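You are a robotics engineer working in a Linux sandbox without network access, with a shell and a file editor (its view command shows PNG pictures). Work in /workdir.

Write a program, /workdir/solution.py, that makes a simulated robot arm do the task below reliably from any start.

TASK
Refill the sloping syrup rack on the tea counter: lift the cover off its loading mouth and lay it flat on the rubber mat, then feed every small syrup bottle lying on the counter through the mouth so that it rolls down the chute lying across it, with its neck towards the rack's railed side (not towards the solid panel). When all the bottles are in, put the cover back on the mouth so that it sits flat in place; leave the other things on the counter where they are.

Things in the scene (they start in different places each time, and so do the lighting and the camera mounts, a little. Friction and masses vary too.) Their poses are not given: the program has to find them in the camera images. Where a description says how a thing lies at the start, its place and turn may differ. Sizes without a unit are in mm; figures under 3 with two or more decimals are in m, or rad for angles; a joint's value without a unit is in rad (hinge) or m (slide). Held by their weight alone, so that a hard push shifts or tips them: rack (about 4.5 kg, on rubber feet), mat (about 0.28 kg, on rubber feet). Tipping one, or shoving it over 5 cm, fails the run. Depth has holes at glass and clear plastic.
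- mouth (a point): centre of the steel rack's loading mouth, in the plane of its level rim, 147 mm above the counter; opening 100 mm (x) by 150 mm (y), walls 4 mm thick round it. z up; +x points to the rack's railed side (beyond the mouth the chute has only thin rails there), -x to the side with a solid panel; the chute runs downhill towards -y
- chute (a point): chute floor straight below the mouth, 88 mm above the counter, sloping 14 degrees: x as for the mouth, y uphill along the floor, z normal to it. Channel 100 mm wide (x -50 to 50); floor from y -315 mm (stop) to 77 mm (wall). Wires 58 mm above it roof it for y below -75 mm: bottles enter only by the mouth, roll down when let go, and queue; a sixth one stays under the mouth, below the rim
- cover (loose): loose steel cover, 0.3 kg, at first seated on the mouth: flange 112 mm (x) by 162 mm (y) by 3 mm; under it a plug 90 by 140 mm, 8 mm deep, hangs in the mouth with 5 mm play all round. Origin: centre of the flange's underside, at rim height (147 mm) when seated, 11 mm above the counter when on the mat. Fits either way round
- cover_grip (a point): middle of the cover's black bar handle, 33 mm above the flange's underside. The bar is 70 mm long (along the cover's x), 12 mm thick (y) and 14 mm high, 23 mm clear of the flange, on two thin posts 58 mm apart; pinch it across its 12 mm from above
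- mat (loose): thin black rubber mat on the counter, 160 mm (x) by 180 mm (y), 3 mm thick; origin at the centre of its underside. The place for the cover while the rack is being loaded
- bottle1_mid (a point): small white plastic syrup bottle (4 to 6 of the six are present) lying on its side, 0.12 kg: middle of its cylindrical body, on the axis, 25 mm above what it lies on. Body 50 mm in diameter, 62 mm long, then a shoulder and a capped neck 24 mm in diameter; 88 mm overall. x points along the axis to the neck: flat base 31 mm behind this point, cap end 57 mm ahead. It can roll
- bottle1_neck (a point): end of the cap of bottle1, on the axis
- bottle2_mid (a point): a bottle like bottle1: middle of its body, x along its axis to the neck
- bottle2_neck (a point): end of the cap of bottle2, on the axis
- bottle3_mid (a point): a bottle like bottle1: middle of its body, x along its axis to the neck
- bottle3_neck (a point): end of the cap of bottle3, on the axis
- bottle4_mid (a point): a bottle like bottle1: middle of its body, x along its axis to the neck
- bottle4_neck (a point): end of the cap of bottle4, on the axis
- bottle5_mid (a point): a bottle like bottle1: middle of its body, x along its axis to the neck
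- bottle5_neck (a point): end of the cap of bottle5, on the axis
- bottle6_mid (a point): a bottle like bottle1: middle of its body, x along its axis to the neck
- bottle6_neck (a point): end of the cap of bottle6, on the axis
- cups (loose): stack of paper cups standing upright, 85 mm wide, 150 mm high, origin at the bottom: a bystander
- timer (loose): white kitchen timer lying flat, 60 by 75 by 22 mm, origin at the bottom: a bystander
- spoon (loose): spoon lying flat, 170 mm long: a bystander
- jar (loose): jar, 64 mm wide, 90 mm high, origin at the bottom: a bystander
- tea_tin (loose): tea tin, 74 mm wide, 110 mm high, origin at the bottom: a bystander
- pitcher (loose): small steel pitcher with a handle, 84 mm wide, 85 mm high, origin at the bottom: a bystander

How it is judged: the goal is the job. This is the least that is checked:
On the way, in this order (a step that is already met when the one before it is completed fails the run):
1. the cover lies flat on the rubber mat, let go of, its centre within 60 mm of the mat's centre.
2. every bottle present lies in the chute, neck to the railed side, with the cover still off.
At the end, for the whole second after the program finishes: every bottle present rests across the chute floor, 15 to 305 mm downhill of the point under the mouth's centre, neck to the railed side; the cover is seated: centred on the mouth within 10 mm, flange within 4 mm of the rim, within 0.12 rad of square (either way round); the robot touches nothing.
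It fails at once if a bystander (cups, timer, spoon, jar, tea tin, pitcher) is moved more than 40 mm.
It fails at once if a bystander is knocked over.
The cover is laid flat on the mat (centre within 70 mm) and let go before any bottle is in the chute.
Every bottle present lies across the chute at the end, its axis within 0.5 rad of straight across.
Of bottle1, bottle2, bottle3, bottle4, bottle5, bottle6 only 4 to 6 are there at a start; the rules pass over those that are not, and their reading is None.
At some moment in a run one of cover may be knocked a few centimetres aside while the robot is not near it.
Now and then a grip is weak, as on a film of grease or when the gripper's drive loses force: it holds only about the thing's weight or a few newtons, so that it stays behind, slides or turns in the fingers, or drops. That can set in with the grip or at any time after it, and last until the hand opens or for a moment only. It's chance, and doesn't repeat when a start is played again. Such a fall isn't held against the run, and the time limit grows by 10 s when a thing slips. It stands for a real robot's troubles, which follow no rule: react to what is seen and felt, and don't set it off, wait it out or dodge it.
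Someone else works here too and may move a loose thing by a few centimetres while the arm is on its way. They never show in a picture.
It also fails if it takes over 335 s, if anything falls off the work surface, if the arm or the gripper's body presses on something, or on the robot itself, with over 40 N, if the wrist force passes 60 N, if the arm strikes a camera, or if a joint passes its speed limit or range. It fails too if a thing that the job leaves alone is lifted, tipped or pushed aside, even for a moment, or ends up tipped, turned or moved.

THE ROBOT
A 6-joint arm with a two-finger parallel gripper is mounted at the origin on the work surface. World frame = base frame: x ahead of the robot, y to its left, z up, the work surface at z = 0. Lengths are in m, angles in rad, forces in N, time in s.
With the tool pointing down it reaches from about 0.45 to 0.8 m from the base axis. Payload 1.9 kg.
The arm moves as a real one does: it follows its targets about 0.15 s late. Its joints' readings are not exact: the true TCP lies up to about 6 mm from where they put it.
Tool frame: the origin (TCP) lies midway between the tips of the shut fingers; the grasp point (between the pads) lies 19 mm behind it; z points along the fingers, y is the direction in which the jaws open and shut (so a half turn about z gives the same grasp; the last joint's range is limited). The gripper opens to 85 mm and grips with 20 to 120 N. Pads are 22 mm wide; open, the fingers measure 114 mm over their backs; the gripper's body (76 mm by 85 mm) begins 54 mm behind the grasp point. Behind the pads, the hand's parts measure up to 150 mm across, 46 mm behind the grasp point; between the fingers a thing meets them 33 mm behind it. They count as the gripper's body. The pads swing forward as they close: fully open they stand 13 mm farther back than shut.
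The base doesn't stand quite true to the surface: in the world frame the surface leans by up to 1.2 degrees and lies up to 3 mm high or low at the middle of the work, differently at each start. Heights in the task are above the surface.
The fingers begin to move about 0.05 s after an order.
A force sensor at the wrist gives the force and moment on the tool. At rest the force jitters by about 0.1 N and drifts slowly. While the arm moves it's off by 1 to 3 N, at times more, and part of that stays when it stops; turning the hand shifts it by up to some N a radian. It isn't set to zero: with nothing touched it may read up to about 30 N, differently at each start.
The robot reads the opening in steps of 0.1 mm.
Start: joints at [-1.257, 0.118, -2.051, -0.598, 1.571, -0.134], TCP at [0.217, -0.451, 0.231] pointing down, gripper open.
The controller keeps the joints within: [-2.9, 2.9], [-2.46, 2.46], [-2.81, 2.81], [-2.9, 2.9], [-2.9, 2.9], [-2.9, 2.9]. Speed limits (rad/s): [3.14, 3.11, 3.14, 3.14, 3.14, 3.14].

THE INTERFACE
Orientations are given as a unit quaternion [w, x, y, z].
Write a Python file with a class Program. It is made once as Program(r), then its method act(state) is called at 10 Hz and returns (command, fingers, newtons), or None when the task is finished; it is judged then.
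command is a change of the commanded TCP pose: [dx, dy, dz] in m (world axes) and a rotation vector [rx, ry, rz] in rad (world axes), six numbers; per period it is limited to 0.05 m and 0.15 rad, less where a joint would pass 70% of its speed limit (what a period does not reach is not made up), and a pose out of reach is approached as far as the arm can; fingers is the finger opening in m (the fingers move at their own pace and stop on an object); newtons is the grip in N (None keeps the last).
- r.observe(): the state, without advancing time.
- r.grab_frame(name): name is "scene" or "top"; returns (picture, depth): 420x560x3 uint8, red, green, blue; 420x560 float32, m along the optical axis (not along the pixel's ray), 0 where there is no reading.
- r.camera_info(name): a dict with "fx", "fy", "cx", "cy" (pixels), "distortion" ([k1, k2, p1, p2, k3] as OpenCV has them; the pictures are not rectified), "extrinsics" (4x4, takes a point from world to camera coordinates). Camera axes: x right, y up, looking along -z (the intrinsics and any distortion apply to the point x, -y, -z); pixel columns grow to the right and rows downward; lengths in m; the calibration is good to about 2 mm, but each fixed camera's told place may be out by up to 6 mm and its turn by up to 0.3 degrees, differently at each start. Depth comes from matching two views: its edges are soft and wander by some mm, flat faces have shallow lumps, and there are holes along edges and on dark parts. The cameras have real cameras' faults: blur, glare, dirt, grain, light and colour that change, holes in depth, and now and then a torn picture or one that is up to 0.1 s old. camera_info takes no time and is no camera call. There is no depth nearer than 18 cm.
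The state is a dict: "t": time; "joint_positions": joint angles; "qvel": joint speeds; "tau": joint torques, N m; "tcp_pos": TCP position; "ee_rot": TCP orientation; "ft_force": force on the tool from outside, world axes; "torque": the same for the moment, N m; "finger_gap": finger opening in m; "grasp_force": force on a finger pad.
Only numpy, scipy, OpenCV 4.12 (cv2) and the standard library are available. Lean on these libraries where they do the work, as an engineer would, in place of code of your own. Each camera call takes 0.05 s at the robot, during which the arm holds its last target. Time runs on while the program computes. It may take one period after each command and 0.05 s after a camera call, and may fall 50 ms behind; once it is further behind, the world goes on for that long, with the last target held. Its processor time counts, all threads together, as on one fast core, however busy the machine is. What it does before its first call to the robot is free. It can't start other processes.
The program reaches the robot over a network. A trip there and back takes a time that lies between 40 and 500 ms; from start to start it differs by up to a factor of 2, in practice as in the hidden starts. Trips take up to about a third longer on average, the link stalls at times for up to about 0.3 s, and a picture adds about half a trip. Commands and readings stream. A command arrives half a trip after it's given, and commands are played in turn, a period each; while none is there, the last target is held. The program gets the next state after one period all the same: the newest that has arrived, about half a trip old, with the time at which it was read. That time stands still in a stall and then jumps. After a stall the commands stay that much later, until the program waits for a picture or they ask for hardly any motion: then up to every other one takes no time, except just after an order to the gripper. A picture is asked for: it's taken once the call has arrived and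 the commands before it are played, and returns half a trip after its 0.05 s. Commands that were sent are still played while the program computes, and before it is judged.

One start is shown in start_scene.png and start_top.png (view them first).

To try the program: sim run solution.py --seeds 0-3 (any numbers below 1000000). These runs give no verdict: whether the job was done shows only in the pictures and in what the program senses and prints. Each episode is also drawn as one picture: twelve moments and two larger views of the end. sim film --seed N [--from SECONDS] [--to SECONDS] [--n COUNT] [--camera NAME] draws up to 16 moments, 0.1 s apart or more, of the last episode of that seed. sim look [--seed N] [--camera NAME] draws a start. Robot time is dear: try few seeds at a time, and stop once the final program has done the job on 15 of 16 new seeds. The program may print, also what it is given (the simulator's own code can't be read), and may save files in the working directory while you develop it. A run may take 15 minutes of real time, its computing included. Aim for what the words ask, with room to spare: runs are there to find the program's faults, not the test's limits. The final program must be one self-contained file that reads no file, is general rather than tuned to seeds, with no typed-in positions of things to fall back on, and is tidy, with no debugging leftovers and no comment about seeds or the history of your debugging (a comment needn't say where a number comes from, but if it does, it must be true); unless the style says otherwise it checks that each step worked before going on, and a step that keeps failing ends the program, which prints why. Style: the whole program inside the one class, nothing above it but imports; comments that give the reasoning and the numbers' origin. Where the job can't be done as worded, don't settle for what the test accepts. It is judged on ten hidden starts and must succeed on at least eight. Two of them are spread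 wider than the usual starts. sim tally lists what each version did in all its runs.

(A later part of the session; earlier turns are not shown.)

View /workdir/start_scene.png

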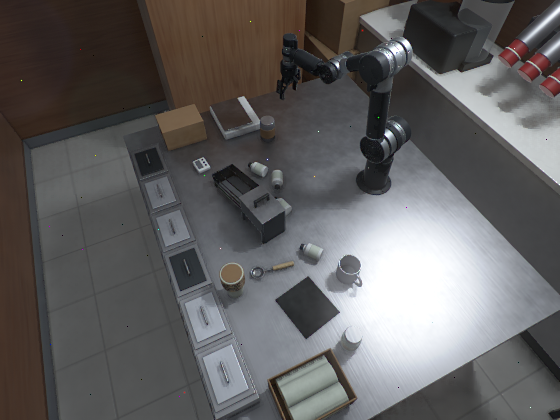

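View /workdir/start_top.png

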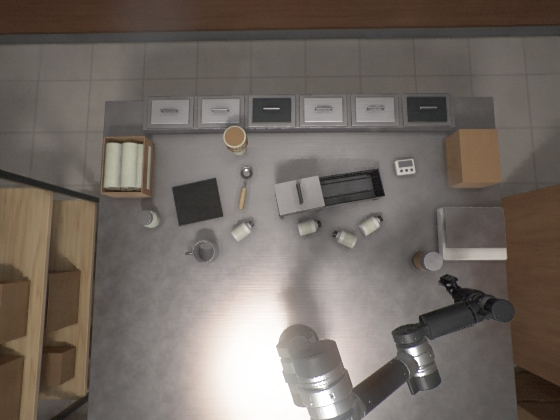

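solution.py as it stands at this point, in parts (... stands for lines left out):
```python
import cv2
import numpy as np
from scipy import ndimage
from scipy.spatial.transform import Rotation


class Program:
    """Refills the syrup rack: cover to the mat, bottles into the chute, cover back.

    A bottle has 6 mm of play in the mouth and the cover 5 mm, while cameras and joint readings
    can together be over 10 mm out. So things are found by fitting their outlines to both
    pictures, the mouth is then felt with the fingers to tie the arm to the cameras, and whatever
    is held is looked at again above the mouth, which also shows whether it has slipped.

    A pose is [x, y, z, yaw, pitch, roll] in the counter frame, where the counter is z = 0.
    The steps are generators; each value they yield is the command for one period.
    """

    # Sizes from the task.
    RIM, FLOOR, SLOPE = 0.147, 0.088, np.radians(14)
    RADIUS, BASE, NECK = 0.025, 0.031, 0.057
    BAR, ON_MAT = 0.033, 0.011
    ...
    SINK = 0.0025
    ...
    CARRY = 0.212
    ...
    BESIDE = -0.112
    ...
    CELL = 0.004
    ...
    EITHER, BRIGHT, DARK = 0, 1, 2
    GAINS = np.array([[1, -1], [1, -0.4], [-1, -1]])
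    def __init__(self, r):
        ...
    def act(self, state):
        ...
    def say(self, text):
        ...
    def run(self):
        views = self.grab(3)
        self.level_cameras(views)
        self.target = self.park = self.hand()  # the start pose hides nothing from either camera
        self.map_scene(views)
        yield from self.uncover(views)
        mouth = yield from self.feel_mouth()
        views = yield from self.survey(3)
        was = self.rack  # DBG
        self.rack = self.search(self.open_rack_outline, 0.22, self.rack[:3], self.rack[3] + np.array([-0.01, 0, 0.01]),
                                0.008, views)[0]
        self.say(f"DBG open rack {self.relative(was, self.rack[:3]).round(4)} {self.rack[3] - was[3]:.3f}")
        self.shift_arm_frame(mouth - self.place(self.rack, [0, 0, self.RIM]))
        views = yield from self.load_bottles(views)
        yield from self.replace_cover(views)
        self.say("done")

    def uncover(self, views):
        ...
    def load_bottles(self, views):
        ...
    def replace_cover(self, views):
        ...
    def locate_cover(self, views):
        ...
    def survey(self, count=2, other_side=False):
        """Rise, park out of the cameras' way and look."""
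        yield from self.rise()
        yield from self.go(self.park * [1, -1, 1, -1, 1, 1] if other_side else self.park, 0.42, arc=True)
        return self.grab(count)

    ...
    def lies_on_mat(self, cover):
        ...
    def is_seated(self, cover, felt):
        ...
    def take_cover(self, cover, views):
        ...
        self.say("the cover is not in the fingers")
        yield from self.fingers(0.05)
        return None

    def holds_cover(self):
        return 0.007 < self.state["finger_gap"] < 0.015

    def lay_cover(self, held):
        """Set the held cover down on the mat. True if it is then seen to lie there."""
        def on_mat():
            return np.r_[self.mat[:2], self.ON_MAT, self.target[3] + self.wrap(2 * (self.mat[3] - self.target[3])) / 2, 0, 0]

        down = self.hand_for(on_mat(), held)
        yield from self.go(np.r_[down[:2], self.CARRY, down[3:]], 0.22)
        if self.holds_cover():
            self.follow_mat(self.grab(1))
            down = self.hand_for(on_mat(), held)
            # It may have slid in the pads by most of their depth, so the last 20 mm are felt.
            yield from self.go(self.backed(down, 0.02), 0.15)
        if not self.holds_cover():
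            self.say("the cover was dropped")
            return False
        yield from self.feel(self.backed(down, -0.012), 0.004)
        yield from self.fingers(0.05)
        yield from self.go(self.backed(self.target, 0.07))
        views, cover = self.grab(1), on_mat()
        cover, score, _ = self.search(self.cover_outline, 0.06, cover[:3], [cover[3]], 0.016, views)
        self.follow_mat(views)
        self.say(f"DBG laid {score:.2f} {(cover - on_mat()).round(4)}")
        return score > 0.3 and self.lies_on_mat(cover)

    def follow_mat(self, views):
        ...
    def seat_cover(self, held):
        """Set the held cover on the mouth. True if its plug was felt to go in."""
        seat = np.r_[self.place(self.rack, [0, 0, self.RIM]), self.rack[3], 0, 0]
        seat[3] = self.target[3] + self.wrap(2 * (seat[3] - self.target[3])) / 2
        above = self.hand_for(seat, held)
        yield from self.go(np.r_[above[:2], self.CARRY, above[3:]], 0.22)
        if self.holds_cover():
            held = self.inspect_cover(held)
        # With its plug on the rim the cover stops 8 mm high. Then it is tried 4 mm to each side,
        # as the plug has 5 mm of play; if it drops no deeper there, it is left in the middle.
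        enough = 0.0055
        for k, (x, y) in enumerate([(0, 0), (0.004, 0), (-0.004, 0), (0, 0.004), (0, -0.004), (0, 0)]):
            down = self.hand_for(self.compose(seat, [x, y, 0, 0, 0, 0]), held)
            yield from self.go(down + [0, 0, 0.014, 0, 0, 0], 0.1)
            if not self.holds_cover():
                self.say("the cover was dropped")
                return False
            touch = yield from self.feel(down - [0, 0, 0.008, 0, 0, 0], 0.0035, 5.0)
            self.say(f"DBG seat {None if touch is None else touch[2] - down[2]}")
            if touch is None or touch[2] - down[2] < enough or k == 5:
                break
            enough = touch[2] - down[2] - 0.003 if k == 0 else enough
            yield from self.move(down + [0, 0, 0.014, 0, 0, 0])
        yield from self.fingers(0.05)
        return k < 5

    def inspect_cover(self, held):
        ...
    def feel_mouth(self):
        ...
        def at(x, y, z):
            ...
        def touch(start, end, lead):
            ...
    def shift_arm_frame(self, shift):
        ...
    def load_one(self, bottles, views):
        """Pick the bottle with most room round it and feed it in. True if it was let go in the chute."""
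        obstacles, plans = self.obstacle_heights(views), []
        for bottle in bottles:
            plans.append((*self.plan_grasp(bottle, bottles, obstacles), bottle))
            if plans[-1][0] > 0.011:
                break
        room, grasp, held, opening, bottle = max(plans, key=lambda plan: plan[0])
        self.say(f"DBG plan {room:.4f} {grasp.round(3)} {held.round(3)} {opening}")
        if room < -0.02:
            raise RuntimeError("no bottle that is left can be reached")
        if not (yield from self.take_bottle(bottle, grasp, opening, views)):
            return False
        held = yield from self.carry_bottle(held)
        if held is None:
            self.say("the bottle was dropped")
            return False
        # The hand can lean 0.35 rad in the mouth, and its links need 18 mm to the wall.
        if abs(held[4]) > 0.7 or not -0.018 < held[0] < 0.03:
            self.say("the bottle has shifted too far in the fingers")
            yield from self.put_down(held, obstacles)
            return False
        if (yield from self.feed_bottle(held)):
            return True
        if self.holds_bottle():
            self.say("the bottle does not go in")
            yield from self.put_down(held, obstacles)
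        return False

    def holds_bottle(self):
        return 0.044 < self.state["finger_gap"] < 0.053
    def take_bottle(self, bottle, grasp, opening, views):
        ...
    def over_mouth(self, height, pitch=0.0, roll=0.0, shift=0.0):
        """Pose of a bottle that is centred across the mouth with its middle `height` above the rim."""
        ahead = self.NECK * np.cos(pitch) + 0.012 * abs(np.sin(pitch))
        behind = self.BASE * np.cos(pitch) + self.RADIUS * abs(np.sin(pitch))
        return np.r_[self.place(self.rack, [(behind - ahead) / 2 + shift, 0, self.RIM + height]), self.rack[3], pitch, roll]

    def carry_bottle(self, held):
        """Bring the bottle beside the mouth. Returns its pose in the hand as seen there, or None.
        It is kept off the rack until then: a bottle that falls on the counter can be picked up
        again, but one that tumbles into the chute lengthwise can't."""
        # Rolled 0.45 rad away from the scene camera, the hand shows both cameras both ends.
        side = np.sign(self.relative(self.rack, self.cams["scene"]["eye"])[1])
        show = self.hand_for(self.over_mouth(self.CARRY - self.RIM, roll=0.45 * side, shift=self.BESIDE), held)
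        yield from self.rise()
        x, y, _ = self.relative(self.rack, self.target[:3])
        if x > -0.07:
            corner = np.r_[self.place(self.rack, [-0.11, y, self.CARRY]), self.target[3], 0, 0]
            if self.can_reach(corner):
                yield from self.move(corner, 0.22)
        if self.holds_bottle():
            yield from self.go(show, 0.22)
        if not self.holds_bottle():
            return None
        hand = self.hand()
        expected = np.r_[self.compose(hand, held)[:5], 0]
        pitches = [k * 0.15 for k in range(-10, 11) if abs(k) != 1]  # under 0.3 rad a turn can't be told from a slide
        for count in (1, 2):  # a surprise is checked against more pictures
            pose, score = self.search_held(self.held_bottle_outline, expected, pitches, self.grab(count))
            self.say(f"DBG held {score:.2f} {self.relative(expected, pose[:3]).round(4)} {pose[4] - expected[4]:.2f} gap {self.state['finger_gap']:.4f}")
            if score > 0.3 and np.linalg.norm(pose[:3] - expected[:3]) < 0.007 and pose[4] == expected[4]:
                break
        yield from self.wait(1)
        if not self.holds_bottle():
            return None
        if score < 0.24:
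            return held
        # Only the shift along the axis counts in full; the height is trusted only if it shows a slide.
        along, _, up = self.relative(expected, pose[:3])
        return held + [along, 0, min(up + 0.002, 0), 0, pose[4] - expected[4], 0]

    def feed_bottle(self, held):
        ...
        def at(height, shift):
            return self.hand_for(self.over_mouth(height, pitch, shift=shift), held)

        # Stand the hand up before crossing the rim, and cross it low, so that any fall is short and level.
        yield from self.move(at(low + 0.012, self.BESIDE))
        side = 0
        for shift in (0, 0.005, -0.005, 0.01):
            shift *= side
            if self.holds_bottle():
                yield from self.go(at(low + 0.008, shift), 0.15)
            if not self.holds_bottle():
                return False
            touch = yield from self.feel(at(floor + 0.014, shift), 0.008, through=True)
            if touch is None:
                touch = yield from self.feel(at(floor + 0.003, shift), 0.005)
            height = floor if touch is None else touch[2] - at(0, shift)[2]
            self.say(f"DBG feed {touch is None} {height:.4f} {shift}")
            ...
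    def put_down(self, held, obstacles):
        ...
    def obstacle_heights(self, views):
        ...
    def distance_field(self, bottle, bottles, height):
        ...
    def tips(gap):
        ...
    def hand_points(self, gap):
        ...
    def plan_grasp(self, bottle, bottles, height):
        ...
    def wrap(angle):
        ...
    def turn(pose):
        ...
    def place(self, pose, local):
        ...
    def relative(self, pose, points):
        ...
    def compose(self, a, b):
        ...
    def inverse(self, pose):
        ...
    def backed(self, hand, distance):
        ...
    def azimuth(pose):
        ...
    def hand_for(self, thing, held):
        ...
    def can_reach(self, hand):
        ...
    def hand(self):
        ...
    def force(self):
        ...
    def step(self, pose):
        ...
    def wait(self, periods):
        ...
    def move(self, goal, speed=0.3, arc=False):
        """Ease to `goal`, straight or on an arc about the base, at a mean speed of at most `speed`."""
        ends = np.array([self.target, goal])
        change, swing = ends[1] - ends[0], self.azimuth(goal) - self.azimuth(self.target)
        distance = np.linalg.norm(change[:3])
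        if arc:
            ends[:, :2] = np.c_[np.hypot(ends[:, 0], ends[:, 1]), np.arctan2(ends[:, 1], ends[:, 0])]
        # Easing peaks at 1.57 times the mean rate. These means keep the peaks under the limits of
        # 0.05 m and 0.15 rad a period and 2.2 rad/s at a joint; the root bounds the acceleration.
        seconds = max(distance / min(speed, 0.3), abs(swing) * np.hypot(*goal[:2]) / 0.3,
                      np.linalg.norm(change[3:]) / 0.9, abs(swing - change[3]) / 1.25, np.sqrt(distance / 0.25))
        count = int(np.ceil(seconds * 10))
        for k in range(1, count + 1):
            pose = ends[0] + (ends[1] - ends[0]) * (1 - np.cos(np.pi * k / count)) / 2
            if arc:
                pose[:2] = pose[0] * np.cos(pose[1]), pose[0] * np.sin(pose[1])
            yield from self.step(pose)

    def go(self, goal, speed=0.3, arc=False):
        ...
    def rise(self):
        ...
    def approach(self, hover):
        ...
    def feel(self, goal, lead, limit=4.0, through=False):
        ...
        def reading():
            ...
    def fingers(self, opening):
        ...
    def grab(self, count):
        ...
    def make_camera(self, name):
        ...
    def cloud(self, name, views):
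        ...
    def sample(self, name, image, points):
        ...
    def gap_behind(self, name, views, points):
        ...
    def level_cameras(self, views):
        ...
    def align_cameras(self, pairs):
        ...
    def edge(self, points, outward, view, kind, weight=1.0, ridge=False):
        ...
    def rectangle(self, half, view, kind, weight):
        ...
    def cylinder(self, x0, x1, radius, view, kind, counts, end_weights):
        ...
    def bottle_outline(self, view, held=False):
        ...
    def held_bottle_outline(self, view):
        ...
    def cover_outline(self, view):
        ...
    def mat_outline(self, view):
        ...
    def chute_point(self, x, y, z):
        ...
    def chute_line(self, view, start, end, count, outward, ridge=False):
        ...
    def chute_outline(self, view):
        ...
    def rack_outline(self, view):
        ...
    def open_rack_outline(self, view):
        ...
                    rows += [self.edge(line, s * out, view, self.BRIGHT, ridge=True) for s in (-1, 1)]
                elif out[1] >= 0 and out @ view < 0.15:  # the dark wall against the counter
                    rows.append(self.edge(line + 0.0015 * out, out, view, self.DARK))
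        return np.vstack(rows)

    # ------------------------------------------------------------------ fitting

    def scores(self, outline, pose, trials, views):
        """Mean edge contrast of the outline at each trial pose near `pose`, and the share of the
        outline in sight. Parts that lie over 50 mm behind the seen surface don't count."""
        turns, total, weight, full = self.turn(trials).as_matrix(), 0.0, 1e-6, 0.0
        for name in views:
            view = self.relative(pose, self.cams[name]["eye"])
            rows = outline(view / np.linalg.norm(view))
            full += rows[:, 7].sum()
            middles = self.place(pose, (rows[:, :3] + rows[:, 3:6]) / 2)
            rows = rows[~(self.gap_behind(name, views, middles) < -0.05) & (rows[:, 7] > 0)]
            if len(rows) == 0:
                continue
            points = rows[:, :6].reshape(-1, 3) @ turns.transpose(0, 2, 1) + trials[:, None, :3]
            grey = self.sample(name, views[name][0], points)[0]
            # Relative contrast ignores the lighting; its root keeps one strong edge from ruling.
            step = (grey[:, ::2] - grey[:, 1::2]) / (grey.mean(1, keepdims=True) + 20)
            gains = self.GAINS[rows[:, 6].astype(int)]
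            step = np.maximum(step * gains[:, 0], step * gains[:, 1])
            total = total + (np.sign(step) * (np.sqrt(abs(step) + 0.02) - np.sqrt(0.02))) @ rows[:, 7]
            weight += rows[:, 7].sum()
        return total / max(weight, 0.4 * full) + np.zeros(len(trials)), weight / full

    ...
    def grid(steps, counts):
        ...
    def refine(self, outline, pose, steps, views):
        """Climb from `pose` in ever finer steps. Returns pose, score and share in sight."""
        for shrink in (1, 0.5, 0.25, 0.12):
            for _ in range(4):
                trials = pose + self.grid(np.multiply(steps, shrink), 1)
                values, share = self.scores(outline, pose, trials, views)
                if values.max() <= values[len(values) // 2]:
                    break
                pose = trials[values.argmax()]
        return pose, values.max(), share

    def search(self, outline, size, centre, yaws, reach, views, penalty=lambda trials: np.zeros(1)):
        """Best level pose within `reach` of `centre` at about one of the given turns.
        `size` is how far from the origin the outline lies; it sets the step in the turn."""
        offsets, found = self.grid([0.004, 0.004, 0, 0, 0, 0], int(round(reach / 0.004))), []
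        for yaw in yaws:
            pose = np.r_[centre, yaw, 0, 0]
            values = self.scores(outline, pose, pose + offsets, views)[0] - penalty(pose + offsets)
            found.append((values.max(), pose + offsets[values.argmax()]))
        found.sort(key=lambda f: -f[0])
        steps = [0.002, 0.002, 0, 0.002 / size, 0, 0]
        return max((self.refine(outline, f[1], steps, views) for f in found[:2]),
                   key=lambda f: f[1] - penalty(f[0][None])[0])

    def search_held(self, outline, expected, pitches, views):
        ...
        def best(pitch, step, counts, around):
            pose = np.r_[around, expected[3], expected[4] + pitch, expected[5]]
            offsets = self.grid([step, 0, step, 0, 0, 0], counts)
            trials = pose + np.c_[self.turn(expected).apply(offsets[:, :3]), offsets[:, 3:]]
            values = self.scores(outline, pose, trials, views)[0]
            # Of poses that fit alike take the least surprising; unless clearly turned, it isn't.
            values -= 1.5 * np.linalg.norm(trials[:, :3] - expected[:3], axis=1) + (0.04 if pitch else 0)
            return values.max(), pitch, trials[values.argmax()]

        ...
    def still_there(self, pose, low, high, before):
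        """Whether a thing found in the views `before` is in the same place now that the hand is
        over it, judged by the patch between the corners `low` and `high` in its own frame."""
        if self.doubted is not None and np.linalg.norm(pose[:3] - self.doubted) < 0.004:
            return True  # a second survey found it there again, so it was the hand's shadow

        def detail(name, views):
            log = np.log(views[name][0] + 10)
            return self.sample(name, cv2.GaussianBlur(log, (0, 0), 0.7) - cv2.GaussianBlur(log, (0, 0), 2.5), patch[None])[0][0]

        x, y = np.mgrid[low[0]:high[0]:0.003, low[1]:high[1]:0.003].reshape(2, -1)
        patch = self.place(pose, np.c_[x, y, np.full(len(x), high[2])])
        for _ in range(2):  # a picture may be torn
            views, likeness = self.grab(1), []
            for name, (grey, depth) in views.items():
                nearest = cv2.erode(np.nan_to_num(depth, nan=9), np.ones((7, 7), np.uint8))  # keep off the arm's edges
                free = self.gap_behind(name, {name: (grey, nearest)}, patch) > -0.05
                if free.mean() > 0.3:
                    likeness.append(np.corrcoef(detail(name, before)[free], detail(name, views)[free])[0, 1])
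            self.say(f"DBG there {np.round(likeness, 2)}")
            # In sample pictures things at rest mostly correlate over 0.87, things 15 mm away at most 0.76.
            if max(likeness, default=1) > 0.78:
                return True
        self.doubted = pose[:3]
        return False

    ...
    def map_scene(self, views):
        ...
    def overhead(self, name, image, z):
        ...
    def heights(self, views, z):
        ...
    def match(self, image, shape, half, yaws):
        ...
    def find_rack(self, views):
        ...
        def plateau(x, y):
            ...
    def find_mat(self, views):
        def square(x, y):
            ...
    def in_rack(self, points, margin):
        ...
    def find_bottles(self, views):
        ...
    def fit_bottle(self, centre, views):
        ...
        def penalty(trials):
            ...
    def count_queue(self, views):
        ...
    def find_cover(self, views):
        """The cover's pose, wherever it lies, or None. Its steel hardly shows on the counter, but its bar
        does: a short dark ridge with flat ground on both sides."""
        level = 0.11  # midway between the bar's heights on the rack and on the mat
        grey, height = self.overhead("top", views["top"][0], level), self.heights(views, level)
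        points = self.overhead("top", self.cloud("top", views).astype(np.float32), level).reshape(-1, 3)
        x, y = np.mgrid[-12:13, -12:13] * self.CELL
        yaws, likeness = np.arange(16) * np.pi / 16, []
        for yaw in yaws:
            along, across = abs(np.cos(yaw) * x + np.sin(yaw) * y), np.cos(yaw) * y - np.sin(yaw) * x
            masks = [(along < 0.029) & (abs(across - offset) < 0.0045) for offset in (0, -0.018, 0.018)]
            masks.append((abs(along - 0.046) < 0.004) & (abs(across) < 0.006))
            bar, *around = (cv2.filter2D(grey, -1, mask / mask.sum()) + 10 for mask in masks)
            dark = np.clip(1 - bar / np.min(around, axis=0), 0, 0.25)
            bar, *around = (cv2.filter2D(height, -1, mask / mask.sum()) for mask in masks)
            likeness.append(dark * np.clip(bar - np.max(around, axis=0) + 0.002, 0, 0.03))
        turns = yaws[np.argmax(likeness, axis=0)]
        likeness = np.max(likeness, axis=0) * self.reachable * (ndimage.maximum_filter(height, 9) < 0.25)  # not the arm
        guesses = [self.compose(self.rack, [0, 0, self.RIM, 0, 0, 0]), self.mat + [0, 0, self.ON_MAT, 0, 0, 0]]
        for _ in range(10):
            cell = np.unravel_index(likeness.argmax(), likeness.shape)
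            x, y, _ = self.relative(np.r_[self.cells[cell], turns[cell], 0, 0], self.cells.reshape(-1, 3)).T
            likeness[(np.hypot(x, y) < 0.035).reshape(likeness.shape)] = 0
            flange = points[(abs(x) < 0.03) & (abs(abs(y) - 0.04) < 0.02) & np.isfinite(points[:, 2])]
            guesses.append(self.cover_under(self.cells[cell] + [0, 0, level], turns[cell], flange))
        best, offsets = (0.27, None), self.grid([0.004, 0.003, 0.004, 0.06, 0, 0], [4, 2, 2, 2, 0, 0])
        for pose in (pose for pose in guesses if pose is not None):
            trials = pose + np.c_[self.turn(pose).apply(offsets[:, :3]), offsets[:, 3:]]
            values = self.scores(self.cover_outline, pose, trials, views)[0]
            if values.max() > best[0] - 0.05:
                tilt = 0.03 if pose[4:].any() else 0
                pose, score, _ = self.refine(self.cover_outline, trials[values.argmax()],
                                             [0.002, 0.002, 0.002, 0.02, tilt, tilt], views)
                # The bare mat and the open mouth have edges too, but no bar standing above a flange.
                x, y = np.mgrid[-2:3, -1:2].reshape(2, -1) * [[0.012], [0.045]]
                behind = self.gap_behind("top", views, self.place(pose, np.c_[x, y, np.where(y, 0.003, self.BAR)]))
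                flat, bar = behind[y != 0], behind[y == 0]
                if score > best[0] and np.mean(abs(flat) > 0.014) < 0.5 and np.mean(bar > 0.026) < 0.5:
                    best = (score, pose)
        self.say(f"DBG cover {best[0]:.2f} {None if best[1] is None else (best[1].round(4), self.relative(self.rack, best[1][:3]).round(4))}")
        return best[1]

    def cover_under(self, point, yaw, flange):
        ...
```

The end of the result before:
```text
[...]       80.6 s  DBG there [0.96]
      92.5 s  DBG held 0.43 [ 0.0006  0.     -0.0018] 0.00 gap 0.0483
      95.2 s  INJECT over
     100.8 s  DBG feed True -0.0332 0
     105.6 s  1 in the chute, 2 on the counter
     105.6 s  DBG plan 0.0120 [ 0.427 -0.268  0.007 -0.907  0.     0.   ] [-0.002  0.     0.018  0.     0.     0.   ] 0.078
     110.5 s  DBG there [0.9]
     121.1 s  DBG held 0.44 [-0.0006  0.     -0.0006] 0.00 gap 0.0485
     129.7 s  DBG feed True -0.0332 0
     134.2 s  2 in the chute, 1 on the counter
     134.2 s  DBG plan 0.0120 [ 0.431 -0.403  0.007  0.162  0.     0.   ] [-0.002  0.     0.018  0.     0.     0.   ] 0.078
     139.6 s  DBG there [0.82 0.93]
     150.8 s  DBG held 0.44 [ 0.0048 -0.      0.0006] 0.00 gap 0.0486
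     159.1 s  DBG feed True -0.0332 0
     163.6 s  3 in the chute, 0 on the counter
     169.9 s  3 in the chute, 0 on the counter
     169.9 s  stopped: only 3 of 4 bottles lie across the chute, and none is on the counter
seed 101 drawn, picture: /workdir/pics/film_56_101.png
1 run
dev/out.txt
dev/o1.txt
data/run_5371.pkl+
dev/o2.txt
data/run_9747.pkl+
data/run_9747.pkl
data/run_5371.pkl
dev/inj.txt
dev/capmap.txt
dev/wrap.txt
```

```bash
cd /workdir && cp solution.py dev/solution_dbg.py && python3 - <<'E'
import re
s=open('solution.py').read()
s=''.join(l for l in s.splitlines(True) if 'DBG' not in l)
def rep(a,b,n=1):
    global s
    assert s.count(a)==n,(a,s.count(a))
    s=s.replace(a,b)
# share in sight is no longer used
rep('''        """Mean edge contrast of the outline at each trial pose near `pose`, and the share of the
        outline in sight. Parts that lie over 50 mm behind the seen surface don't count."""''',
'''        """Mean edge contrast of the outline at each trial pose near `pose`. Parts that lie over
        50 mm behind the seen surface don't count; with under 40% in sight the score is cut."""''')
rep("np.zeros(len(trials)), weight / full","np.zeros(len(trials))")
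rep("Returns pose, score and share in sight.","Returns pose and score.")
rep("values, share = self.scores","values = self.scores")
rep("return pose, values.max(), share","return pose, values.max()")
rep("pose + offsets, views)[0] - penalty","pose + offsets, views) - penalty")
rep("pose, trials, views)[0]","pose, trials, views)",2)
s=re.sub(r"(\w), score, _ = self\.(search|refine|find_rack|find_mat)",r"\1, score = self.\2",s)
rep("pose, score = self.refine(self.cover_outline, trials[values.argmax()],\n                                             [","pose, score = self.refine(self.cover_outline, trials[values.argmax()],\n                                          [")
rep('"""Best level pose within `reach` of `centre` at about one of the given turns.','"""Best level pose, and its score, within `reach` of `centre` at about one of the given turns.')
rep("self.park, 0.42, arc=True)","self.park, arc=True)")
rep("distance / min(speed, 0.3),","distance / speed,")
rep('''            height = floor if touch is None else touch[2] - at(0, shift)[2]
''','''            if not self.holds_bottle():
                return False
            height = floor if touch is None else touch[2] - at(0, shift)[2]
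''')
rep('''            yield from self.put_down(held, obstacles)
        return False

    def holds''','''            yield from self.put_down(held, obstacles)
        else:
            self.say("the bottle was dropped at the mouth")
        return False

    def holds''')
rep('''        yield from self.uncover(views)
''','''        yield from self.uncover(views)
        self.say("the cover is on the mat")
''')
rep('self.say("done")','self.say("done: the cover is seated")')
rep("and whatever\n    is held is looked at again above the mouth, which also shows whether it has slipped.","and whatever\n    is held is looked at again near the mouth, which also shows whether it has slipped.")
rep('''        self.rack = self.search(self.open_rack_outline, 0.22, self.rack[:3], self.rack[3] + np.array([-0.01, 0, 0.01]),
                                0.008, views)[0]
''','''        yaws = self.rack[3] + np.array([-0.01, 0, 0.01])
        self.rack = self.search(self.open_rack_outline, 0.22, self.rack[:3], yaws, 0.008, views)[0]
''')
rep('''            return np.r_[self.mat[:2], self.ON_MAT, self.target[3] + self.wrap(2 * (self.mat[3] - self.target[3])) / 2, 0, 0]
''','''            return np.r_[self.mat[:2], self.ON_MAT, self.either_way(self.mat[3]), 0, 0]
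''')
rep('''        seat = np.r_[self.place(self.rack, [0, 0, self.RIM]), self.rack[3], 0, 0]
        seat[3] = self.target[3] + self.wrap(2 * (seat[3] - self.target[3])) / 2
''','''        seat = np.r_[self.place(self.rack, [0, 0, self.RIM]), self.either_way(self.rack[3]), 0, 0]
''')
rep('''    def lay_cover(self, held):''','''    def either_way(self, yaw):
        """`yaw` or half a turn from it, whichever the hand is nearer to: the cover fits both ways."""
        return self.target[3] + self.wrap(2 * (yaw - self.target[3])) / 2

    def lay_cover(self, held):''')
rep('''        mat, score = self.search(self.mat_outline, 0.1, self.mat[:3], self.mat[3] + np.arange(-3, 4) * 0.08, 0.06, views)
''','''        yaws = self.mat[3] + np.arange(-3, 4) * 0.08
        mat, score = self.search(self.mat_outline, 0.1, self.mat[:3], yaws, 0.06, views)
''')
rep('''        return np.r_[self.place(self.rack, [(behind - ahead) / 2 + shift, 0, self.RIM + height]), self.rack[3], pitch, roll]
''','''        middle = self.place(self.rack, [(behind - ahead) / 2 + shift, 0, self.RIM + height])
        return np.r_[middle, self.rack[3], pitch, roll]
''')
rep('''            return self.sample(name, cv2.GaussianBlur(log, (0, 0), 0.7) - cv2.GaussianBlur(log, (0, 0), 2.5), patch[None])[0][0]
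''','''            fine = cv2.GaussianBlur(log, (0, 0), 0.7) - cv2.GaussianBlur(log, (0, 0), 2.5)
            return self.sample(name, fine, patch[None])[0][0]
''')
rep("# a second survey found it there again, so it was the hand's shadow","# a second survey found it there again, so only the light had changed")
open('solution.py','w').write(s)
E
grep -n "score, _\|, _ = self\.\(search\|refine\|find\)\|DBG\|seed" solution.py; awk 'length>122{print FILENAME": "FNR": "length}' solution.py; python3 -m pyflakes solution.py 2>&1 | head; cat dev/off.py; cat dev/t10.py
```

```text
925:        score, _, pose = max((best(pitch, 0.0006, 4, pose[:3]) for _, pitch, pose in coarse[:5]), key=lambda f: f[0])
import numpy as np,cv2,pickle,glob,time,sys
cv2.setNumThreads(1)
np.set_printoptions(precision=4,suppress=True,linewidth=200)
class Stub:
    def __init__(s,D): s.D=D; s.k={'top':0,'scene':0}
    def camera_info(s,n): return s.D[n+'_i']
    def grab_frame(s,n): s.k[n]+=1; return s.D[n][(s.k[n]-1)%len(s.D[n])]
def uv(p,name,pts):
    U,V=np.meshgrid(np.arange(560,dtype=np.float32),np.arange(420,dtype=np.float32))
    return np.c_[p.sample(name,U,pts[None])[0][0],p.sample(name,V,pts[None])[0][0]]
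def crop(p,views,name,outline,pose,half=20,z=6,ctr=None):
    c=uv(p,name,(pose[:3] if ctr is None else ctr)[None])[0].astype(int)
    g=cv2.getRectSubPix(views[name][0],(2*half+1,2*half+1),(float(c[0]),float(c[1])))
    g=np.clip(g/np.percentile(g,99)*240,0,255)
    im=cv2.cvtColor(cv2.resize(g.astype(np.uint8),None,fx=z,fy=z,interpolation=cv2.INTER_CUBIC),cv2.COLOR_GRAY2BGR)
    v=p.relative(pose,p.cams[name]['eye']); rows=outline(v/np.linalg.norm(v)); rows=rows[rows[:,7]>0]
    for q in uv(p,name,p.place(pose,(rows[:,:3]+rows[:,3:6])/2)):
        q=(q-c+half+.5)*z-.5; cv2.circle(im,(int(round(q[0])),int(round(q[1]))),1,(0,0,255),-1)
    return im
def tile(ims,n):
    ims=ims+[ims[0]*0]*(-len(ims)%n); return np.vstack([np.hstack(ims[i:i+n]) for i in range(0,len(ims),n)])
def load(f,Program):
    R=[]
    for ff in sorted(glob.glob(f+'*')):
      with open(ff,'rb') as h:
        try:
            while 1: R.append(pickle.load(h))
        except Exception: pass
    p=Program(Stub({n+'_i':i for n,i in R[0][1].items()}))
    G=[r for r in R if r[0]=='grab']; T=[r for r in R if r[0]=='tick']
    def use(t):
        g=min(G,key=lambda g:abs(g[1]['t']-t)) if isinstance(t,float) else G[t]
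        p.state=g[1]
        for n in p.cams: p.cams[n].update(g[4][n])
        for k,v in g[5].items(): setattr(p,k,v)
        return {n:(a.astype(np.float32),b.astype(np.float32)) for n,(a,b) in g[3].items()}
    return p,G,T,use
from off import *
exec(open('solution.py').read())
M={l.split()[2]:l.split()[1] for l in open('dev/capmap.txt') if l.startswith('seed')}
def one(k):
    D=pickle.load(open('data/cap_%s.pkl'%k,'rb')); p=Program(Stub(D)); p.state=D['st']; log=[]; p.say=log.append
    V=p.grab(3); p.level_cameras(V)
    try:
        p.map_scene(V); c=p.find_cover(V)
    except RuntimeError as e: return M[k]+str(e),np.zeros((300,480,3),np.uint8)
    V=p.grab(2); bs=p.find_bottles(V); H=p.obstacle_heights(V)
    rooms=[round(p.plan_grasp(b,[b],H if 0 else H*0)[0]*1000) for b in bs]; r2=[round(p.plan_grasp(b,bs,H)[0]*1000) for b in bs]
    im=cv2.resize(D['top'][0][0][100:300,130:450,::-1],None,fx=1.5,fy=1.5,interpolation=cv2.INTER_CUBIC)
    def dr(o,pose,col):
        v=p.relative(pose,p.cams['top']['eye']); rows=o(v/np.linalg.norm(v)); rows=rows[rows[:,7]>0]
        for q in uv(p,'top',p.place(pose,(rows[:,:3]+rows[:,3:6])/2)):
            q=((q-[130,100]+.5)*1.5-.5).round().astype(int)
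            if 0<=q[0]<480 and 0<=q[1]<300: im[q[1],q[0]]=col
    dr(p.rack_outline,p.rack,(0,255,255)); dr(p.mat_outline,p.mat,(0,255,0)); dr(p.cover_outline,c,(255,0,0))
    for b in bs: dr(p.bottle_outline,b,(0,0,255))
    cv2.putText(im,M[k],(5,20),0,.6,(0,255,255),2)
    sc=min(p.scores(p.bottle_outline,b,b[None],V)[0][0] for b in bs)
    return '%s rack %s cov %s n=%d q=%d min %.2f room %s %.0s %s'%(M[k],p.rack[[0,1,3]].round(2),(p.relative(p.rack,c[:3])*1000).round(0),len(bs),p.count_queue(V),sc,r2,rooms,log[-1][10:14]),im
from multiprocessing import Pool
R=Pool(4).map(one,list(M))
for r in R: print(r[0])
cv2.imwrite('pics/t.png',tile([r[1] for r in R[:16]],4)); cv2.imwrite('pics/d.png',tile([r[1] for r in R[16:]],4))
```

```bash
cd /workdir && sed -i 's/V)\[0\]\[0\] for b in bs)/V)[0] for b in bs)/; s/log\[-1\]\[10:14\]/""/' dev/t10.py && PYTHONPATH=dev python3 dev/t10.py 2>&1 | cut -c1-130
```

```text
Traceback (most recent call last):
  File "/workdir/dev/t10.py", line 1, in <module>
    from off import *
  File "/workdir/dev/off.py", line 1, in <module>
    import numpy as np,cv2,pickle,glob,time,sys
ModuleNotFoundError: No module named 'cv2'
```

```bash
cd /workdir && python3 dev/t10.py 2>&1 | cut -c1-130
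```

```text
100 rack [ 0.64  0.04 -0.04] cov [  2.   1. 147.] n=6 q=2 min 0.39 room [12, 12, 12, 10, 12, 10]  
101 rack [0.56 0.09 0.16] cov [ -1.   4. 149.] n=4 q=2 min 0.35 room [12, 12, 12, 12]  
102 rack [0.7  0.05 0.06] cov [  1.   2. 149.] n=4 q=2 min 0.33 room [12, 12, 12, 12]  
103 rack [0.66 0.08 0.26] cov [  2.  -1. 146.] n=4 q=2 min 0.44 room [12, 12, 12, 11]  
104 rack [0.6  0.01 0.  ] cov [ -1.   3. 148.] n=6 q=2 min 0.31 room [12, 11, 12, 11, 12, 12]  
105 rack [ 0.67 -0.02  0.13] cov [ -0.   2. 147.] n=5 q=2 min 0.43 room [12, 12, 11, 12, 12]  
106 rack [ 0.66 -0.09  0.11] cov [  2.  -1. 148.] n=4 q=2 min 0.41 room [11, 11, 12, 11]  
107 rack [ 0.61 -0.06  0.22] cov [  2.  -1. 147.] n=6 q=2 min 0.40 room [10, 12, 12, 12, 11, 12]  
108 rack [0.69 0.04 0.07] cov [ -1.   1. 147.] n=5 q=2 min 0.37 room [11, 12, 11, 12, 12]  
109 rack [0.56 0.08 0.07] cov [  1.   3. 151.] n=4 q=2 min 0.27 room [11, 12, 12, -5]  
110 rack [ 0.55 -0.04  0.13] cov [  1.   4. 151.] n=5 q=2 min 0.22 room [11, 12, 12, 5, 11]  
111 rack [ 0.61 -0.03  0.19] cov [  3.   1. 149.] n=4 q=2 min 0.30 room [12, 10, 12, 12]  
112 rack [ 0.58 -0.05 -0.05] cov [ -2.   2. 147.] n=6 q=2 min 0.49 room [12, 8, 12, 11, 12, 12]  
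113 rack [0.63 0.03 0.18] cov [  2.   5. 148.] n=4 q=2 min 0.46 room [12, 11, 12, 12]  
114 rack [ 0.66 -0.1   0.2 ] cov [  1.   1. 146.] n=6 q=2 min 0.42 room [12, 12, 12, 12, 12, 11]  
115 rack [ 0.6  -0.1   0.24] cov [ -2.   1. 148.] n=6 q=2 min 0.40 room [12, 11, 12, 12, 12, 12]  
116 rack [0.57 0.14 0.29] cov [  1.   2. 146.] n=5 q=2 min 0.39 room [12, 12, 12, 12, 12]  
117 rack [0.7  0.02 0.08] cov [  1.   2. 150.] n=4 q=2 min 0.30 room [12, 12, 12, 12]  
118 rack [0.7  0.01 0.03] cov [  1.  -1. 148.] n=4 q=2 min 0.37 room [12, 8, 10, 12]  
119 rack [0.61 0.13 0.  ] cov [  1.   2. 147.] n=4 q=2 min 0.33 room [12, 12, 12, 12]  
120 rack [ 0.59 -0.01  0.18] cov [  1.   3. 148.] n=5 q=2 min 0.38 room [12, 10, 12, 12, 11]  
121 rack [0.63 0.07 0.16] cov [  2.   3. 146.] n=6 q=2 min 0.44 room [12, 12, 12, 12, 11, 12]  
122 rack [ 0.7  -0.07  0.02] cov [  1.  -2. 146.] n=5 q=2 min 0.44 room [11, 12, 12, 8, 12]  
123 rack [ 0.7  -0.13  0.01] cov [ -1.   4. 149.] n=5 q=2 min 0.38 room [12, 12, 12, 11, 12]  
124 rack [0.57 0.03 0.21] cov [  2.   4. 148.] n=5 q=2 min 0.33 room [12, 12, 12, 12, 12]  
125 rack [ 0.66 -0.1   0.02] cov [ -0.   4. 150.] n=6 q=2 min 0.32 room [12, 12, 12, 12, 12, 12]  
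126 rack [0.57 0.08 0.29] cov [ -2.   0. 146.] n=6 q=2 min 0.45 room [12, 12, 12, 10, 12, 10]  
127 rack [0.64 0.06 0.27] cov [  0.   3. 147.] n=4 q=2 min 0.36 room [12, 12, 12, 12]  
128 rack [ 0.68 -0.01  0.11] cov [ -0.   3. 149.] n=4 q=2 min 0.36 room [12, 12, 12, 11]  
129 rack [ 0.63 -0.02  0.27] cov [  2.   5. 150.] n=4 q=2 min 0.34 room [11, 12, 12, 12]  
130 rack [ 0.6  -0.14  0.09] cov [  1.   3. 149.] n=4 q=2 min 0.45 room [12, 11, 11, 12]  
131 rack [ 0.7  -0.1   0.03] cov [  2.   5. 150.] n=4 q=2 min 0.40 room [12, 12, 12, 12]
```

```bash
cd /workdir && sim run solution.py --seeds 200-203 | tee dev/v1.txt
```

```text
seed 200: ran (188.71 s, 7.5 s of it while the program computed)
  peaks (forces smoothed over 0.04 s; joint_speed as a share of its limit): {'wrist_N': 21.92, 'joint_speed': 0.56}
  printed:
      23.2 s  the cover is on the mat
      45.5 s  0 in the chute, 4 on the counter
      75.0 s  1 in the chute, 3 on the counter
     103.6 s  2 in the chute, 2 on the counter
     130.4 s  3 in the chute, 1 on the counter
     160.0 s  4 in the chute, 0 on the counter
     184.9 s  done: the cover is seated
seed 201: ran (258.78 s, 9.47 s of it while the program computed)
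  peaks (forces smoothed over 0.04 s; joint_speed as a share of its limit): {'wrist_N': 23.32, 'joint_speed': 0.61}; upsets: ['cover knocked at 38.1 s']
  printed:
      23.4 s  the cover is on the mat
      46.4 s  0 in the chute, 6 on the counter
      75.0 s  1 in the chute, 5 on the counter
     100.8 s  2 in the chute, 4 on the counter
     128.5 s  3 in the chute, 3 on the counter
     157.3 s  4 in the chute, 2 on the counter
     185.1 s  5 in the chute, 1 on the counter
     213.7 s  6 in the chute, 0 on the counter
     255.1 s  done: the cover is seated
seed 202: ran (231.99 s, 6.92 s of it while the program computed)
  peaks (forces smoothed over 0.04 s; joint_speed as a share of its limit): {'wrist_N': 25.81, 'joint_speed': 0.4}; upsets: ['cover knocked at 32.2 s']
  printed:
      30.4 s  the cover is on the mat
      55.4 s  0 in the chute, 5 on the counter
      84.4 s  1 in the chute, 4 on the counter
     111.3 s  2 in the chute, 3 on the counter
     141.1 s  3 in the chute, 2 on the counter
     168.8 s  4 in the chute, 1 on the counter
     199.7 s  5 in the chute, 0 on the counter
     227.5 s  done: the cover is seated
seed 203: ran (180.61 s, 7.81 s of it while the program computed)
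  peaks (forces smoothed over 0.04 s; joint_speed as a share of its limit): {'wrist_N': 22.44, 'joint_speed': 0.44}; upsets: ['mat was moved 23 mm at 16.6 s', 'cover knocked at 24.0 s']
  printed:
      22.7 s  the cover is on the mat
      46.7 s  0 in the chute, 4 on the counter
      73.7 s  1 in the chute, 3 on the counter
     102.7 s  2 in the chute, 2 on the counter
     127.8 s  3 in the chute, 1 on the counter
     152.8 s  4 in the chute, 0 on the counter
     177.1 s  done: the cover is seated
seed 200 drawn, picture: /workdir/pics/film_60_200.png
seed 201 drawn, picture: /workdir/pics/film_60_201.png
seed 202 drawn, picture: /workdir/pics/film_60_202.png
seed 203 drawn, picture: /workdir/pics/film_60_203.png
4 run
```

View /workdir/pics/film_60_201.png

```bash
cd /workdir && sim film --seed 201 --from 228 --to 258 --n 16 --camera scene
```

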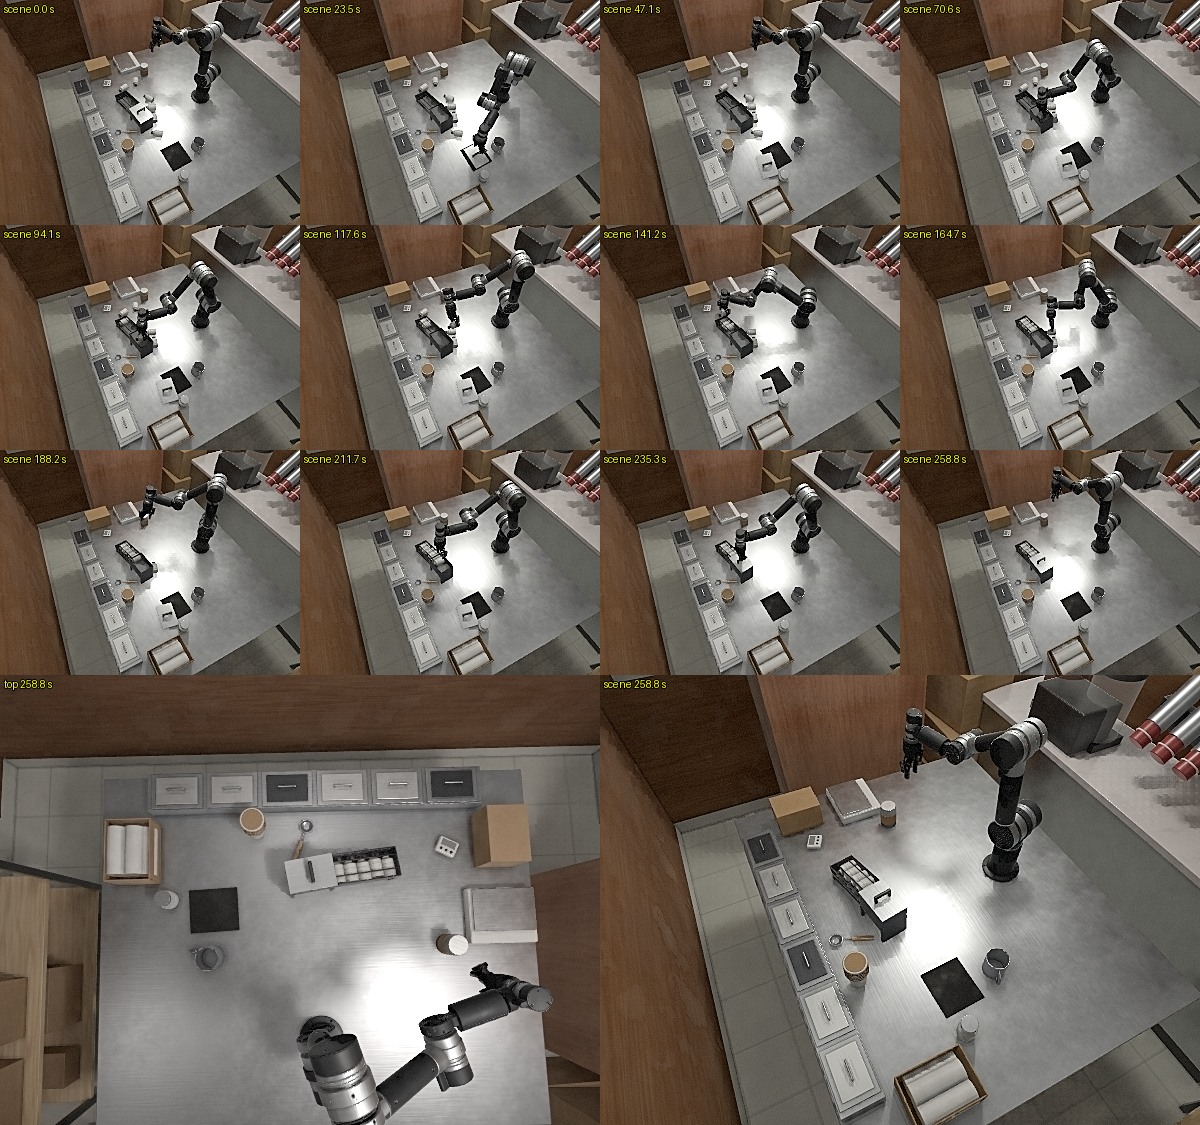

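```text
picture: /workdir/pics/part_4_201.png
```

View /workdir/pics/part_4_201.png

```bash
cd /workdir && for s in 201 202 203; do sim film --seed $s --from 56 --to 56.1 --n 1 --camera top; done; grep -h "knocked\|DBG cover" dev/o*.txt | head -20; ls data | grep run
```

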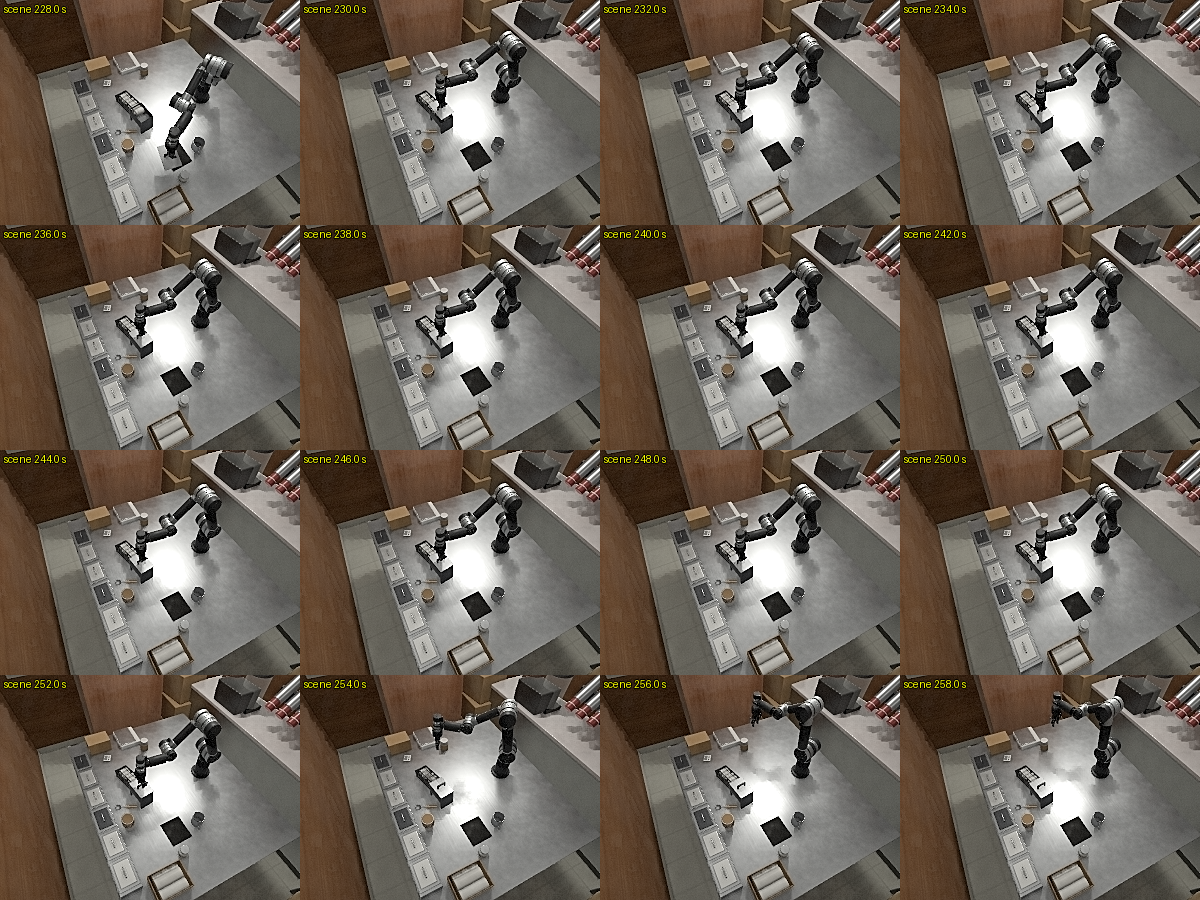

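```text
picture: /workdir/pics/part_5_201.png
picture: /workdir/pics/part_6_202.png
picture: /workdir/pics/part_7_203.png
       0.0 s  DBG cover 0.42 (array([0.6296, 0.0366, 0.1483, 0.1576, 0.    , 0.    ]), array([0.0024, 0.0058, 0.1508]))
       0.0 s  DBG cover 0.42 (array([0.6296, 0.0358, 0.146 , 0.1566, 0.    , 0.    ]), array([0.0021, 0.0051, 0.1485]))
  peaks (forces smoothed over 0.04 s; joint_speed as a share of its limit): {'wrist_N': 21.81, 'joint_speed': 0.41}; upsets: ['cover knocked at 29.1 s']
       0.0 s  DBG cover 0.50 (array([0.5611, 0.0902, 0.1501, 0.1487, 0.    , 0.    ]), array([-0.0003,  0.0051,  0.1526]))
       0.0 s  DBG cover 0.50 (array([0.5607, 0.0891, 0.1463, 0.1463, 0.    , 0.    ]), array([-0.0017,  0.004 ,  0.1488]))
       0.0 s  DBG cover 0.42 (array([0.6296, 0.0366, 0.1483, 0.1576, 0.    , 0.    ]), array([0.0024, 0.0058, 0.1508]))
       0.0 s  DBG cover 0.42 (array([0.6296, 0.0358, 0.146 , 0.1566, 0.    , 0.    ]), array([0.0021, 0.0051, 0.1485]))
  peaks (forces smoothed over 0.04 s; joint_speed as a share of its limit): {'wrist_N': 21.81, 'joint_speed': 0.41}; upsets: ['cover knocked at 29.1 s']
       0.0 s  DBG cover 0.50 (array([0.5611, 0.0902, 0.1501, 0.1487, 0.    , 0.    ]), array([-0.0003,  0.0051,  0.1526]))
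       0.0 s  DBG cover 0.50 (array([0.5607, 0.0891, 0.1463, 0.1463, 0.    , 0.    ]), array([-0.0017,  0.004 ,  0.1488]))
run_5371.pkl
run_5371.pkl+
run_9747.pkl
run_9747.pkl+
```

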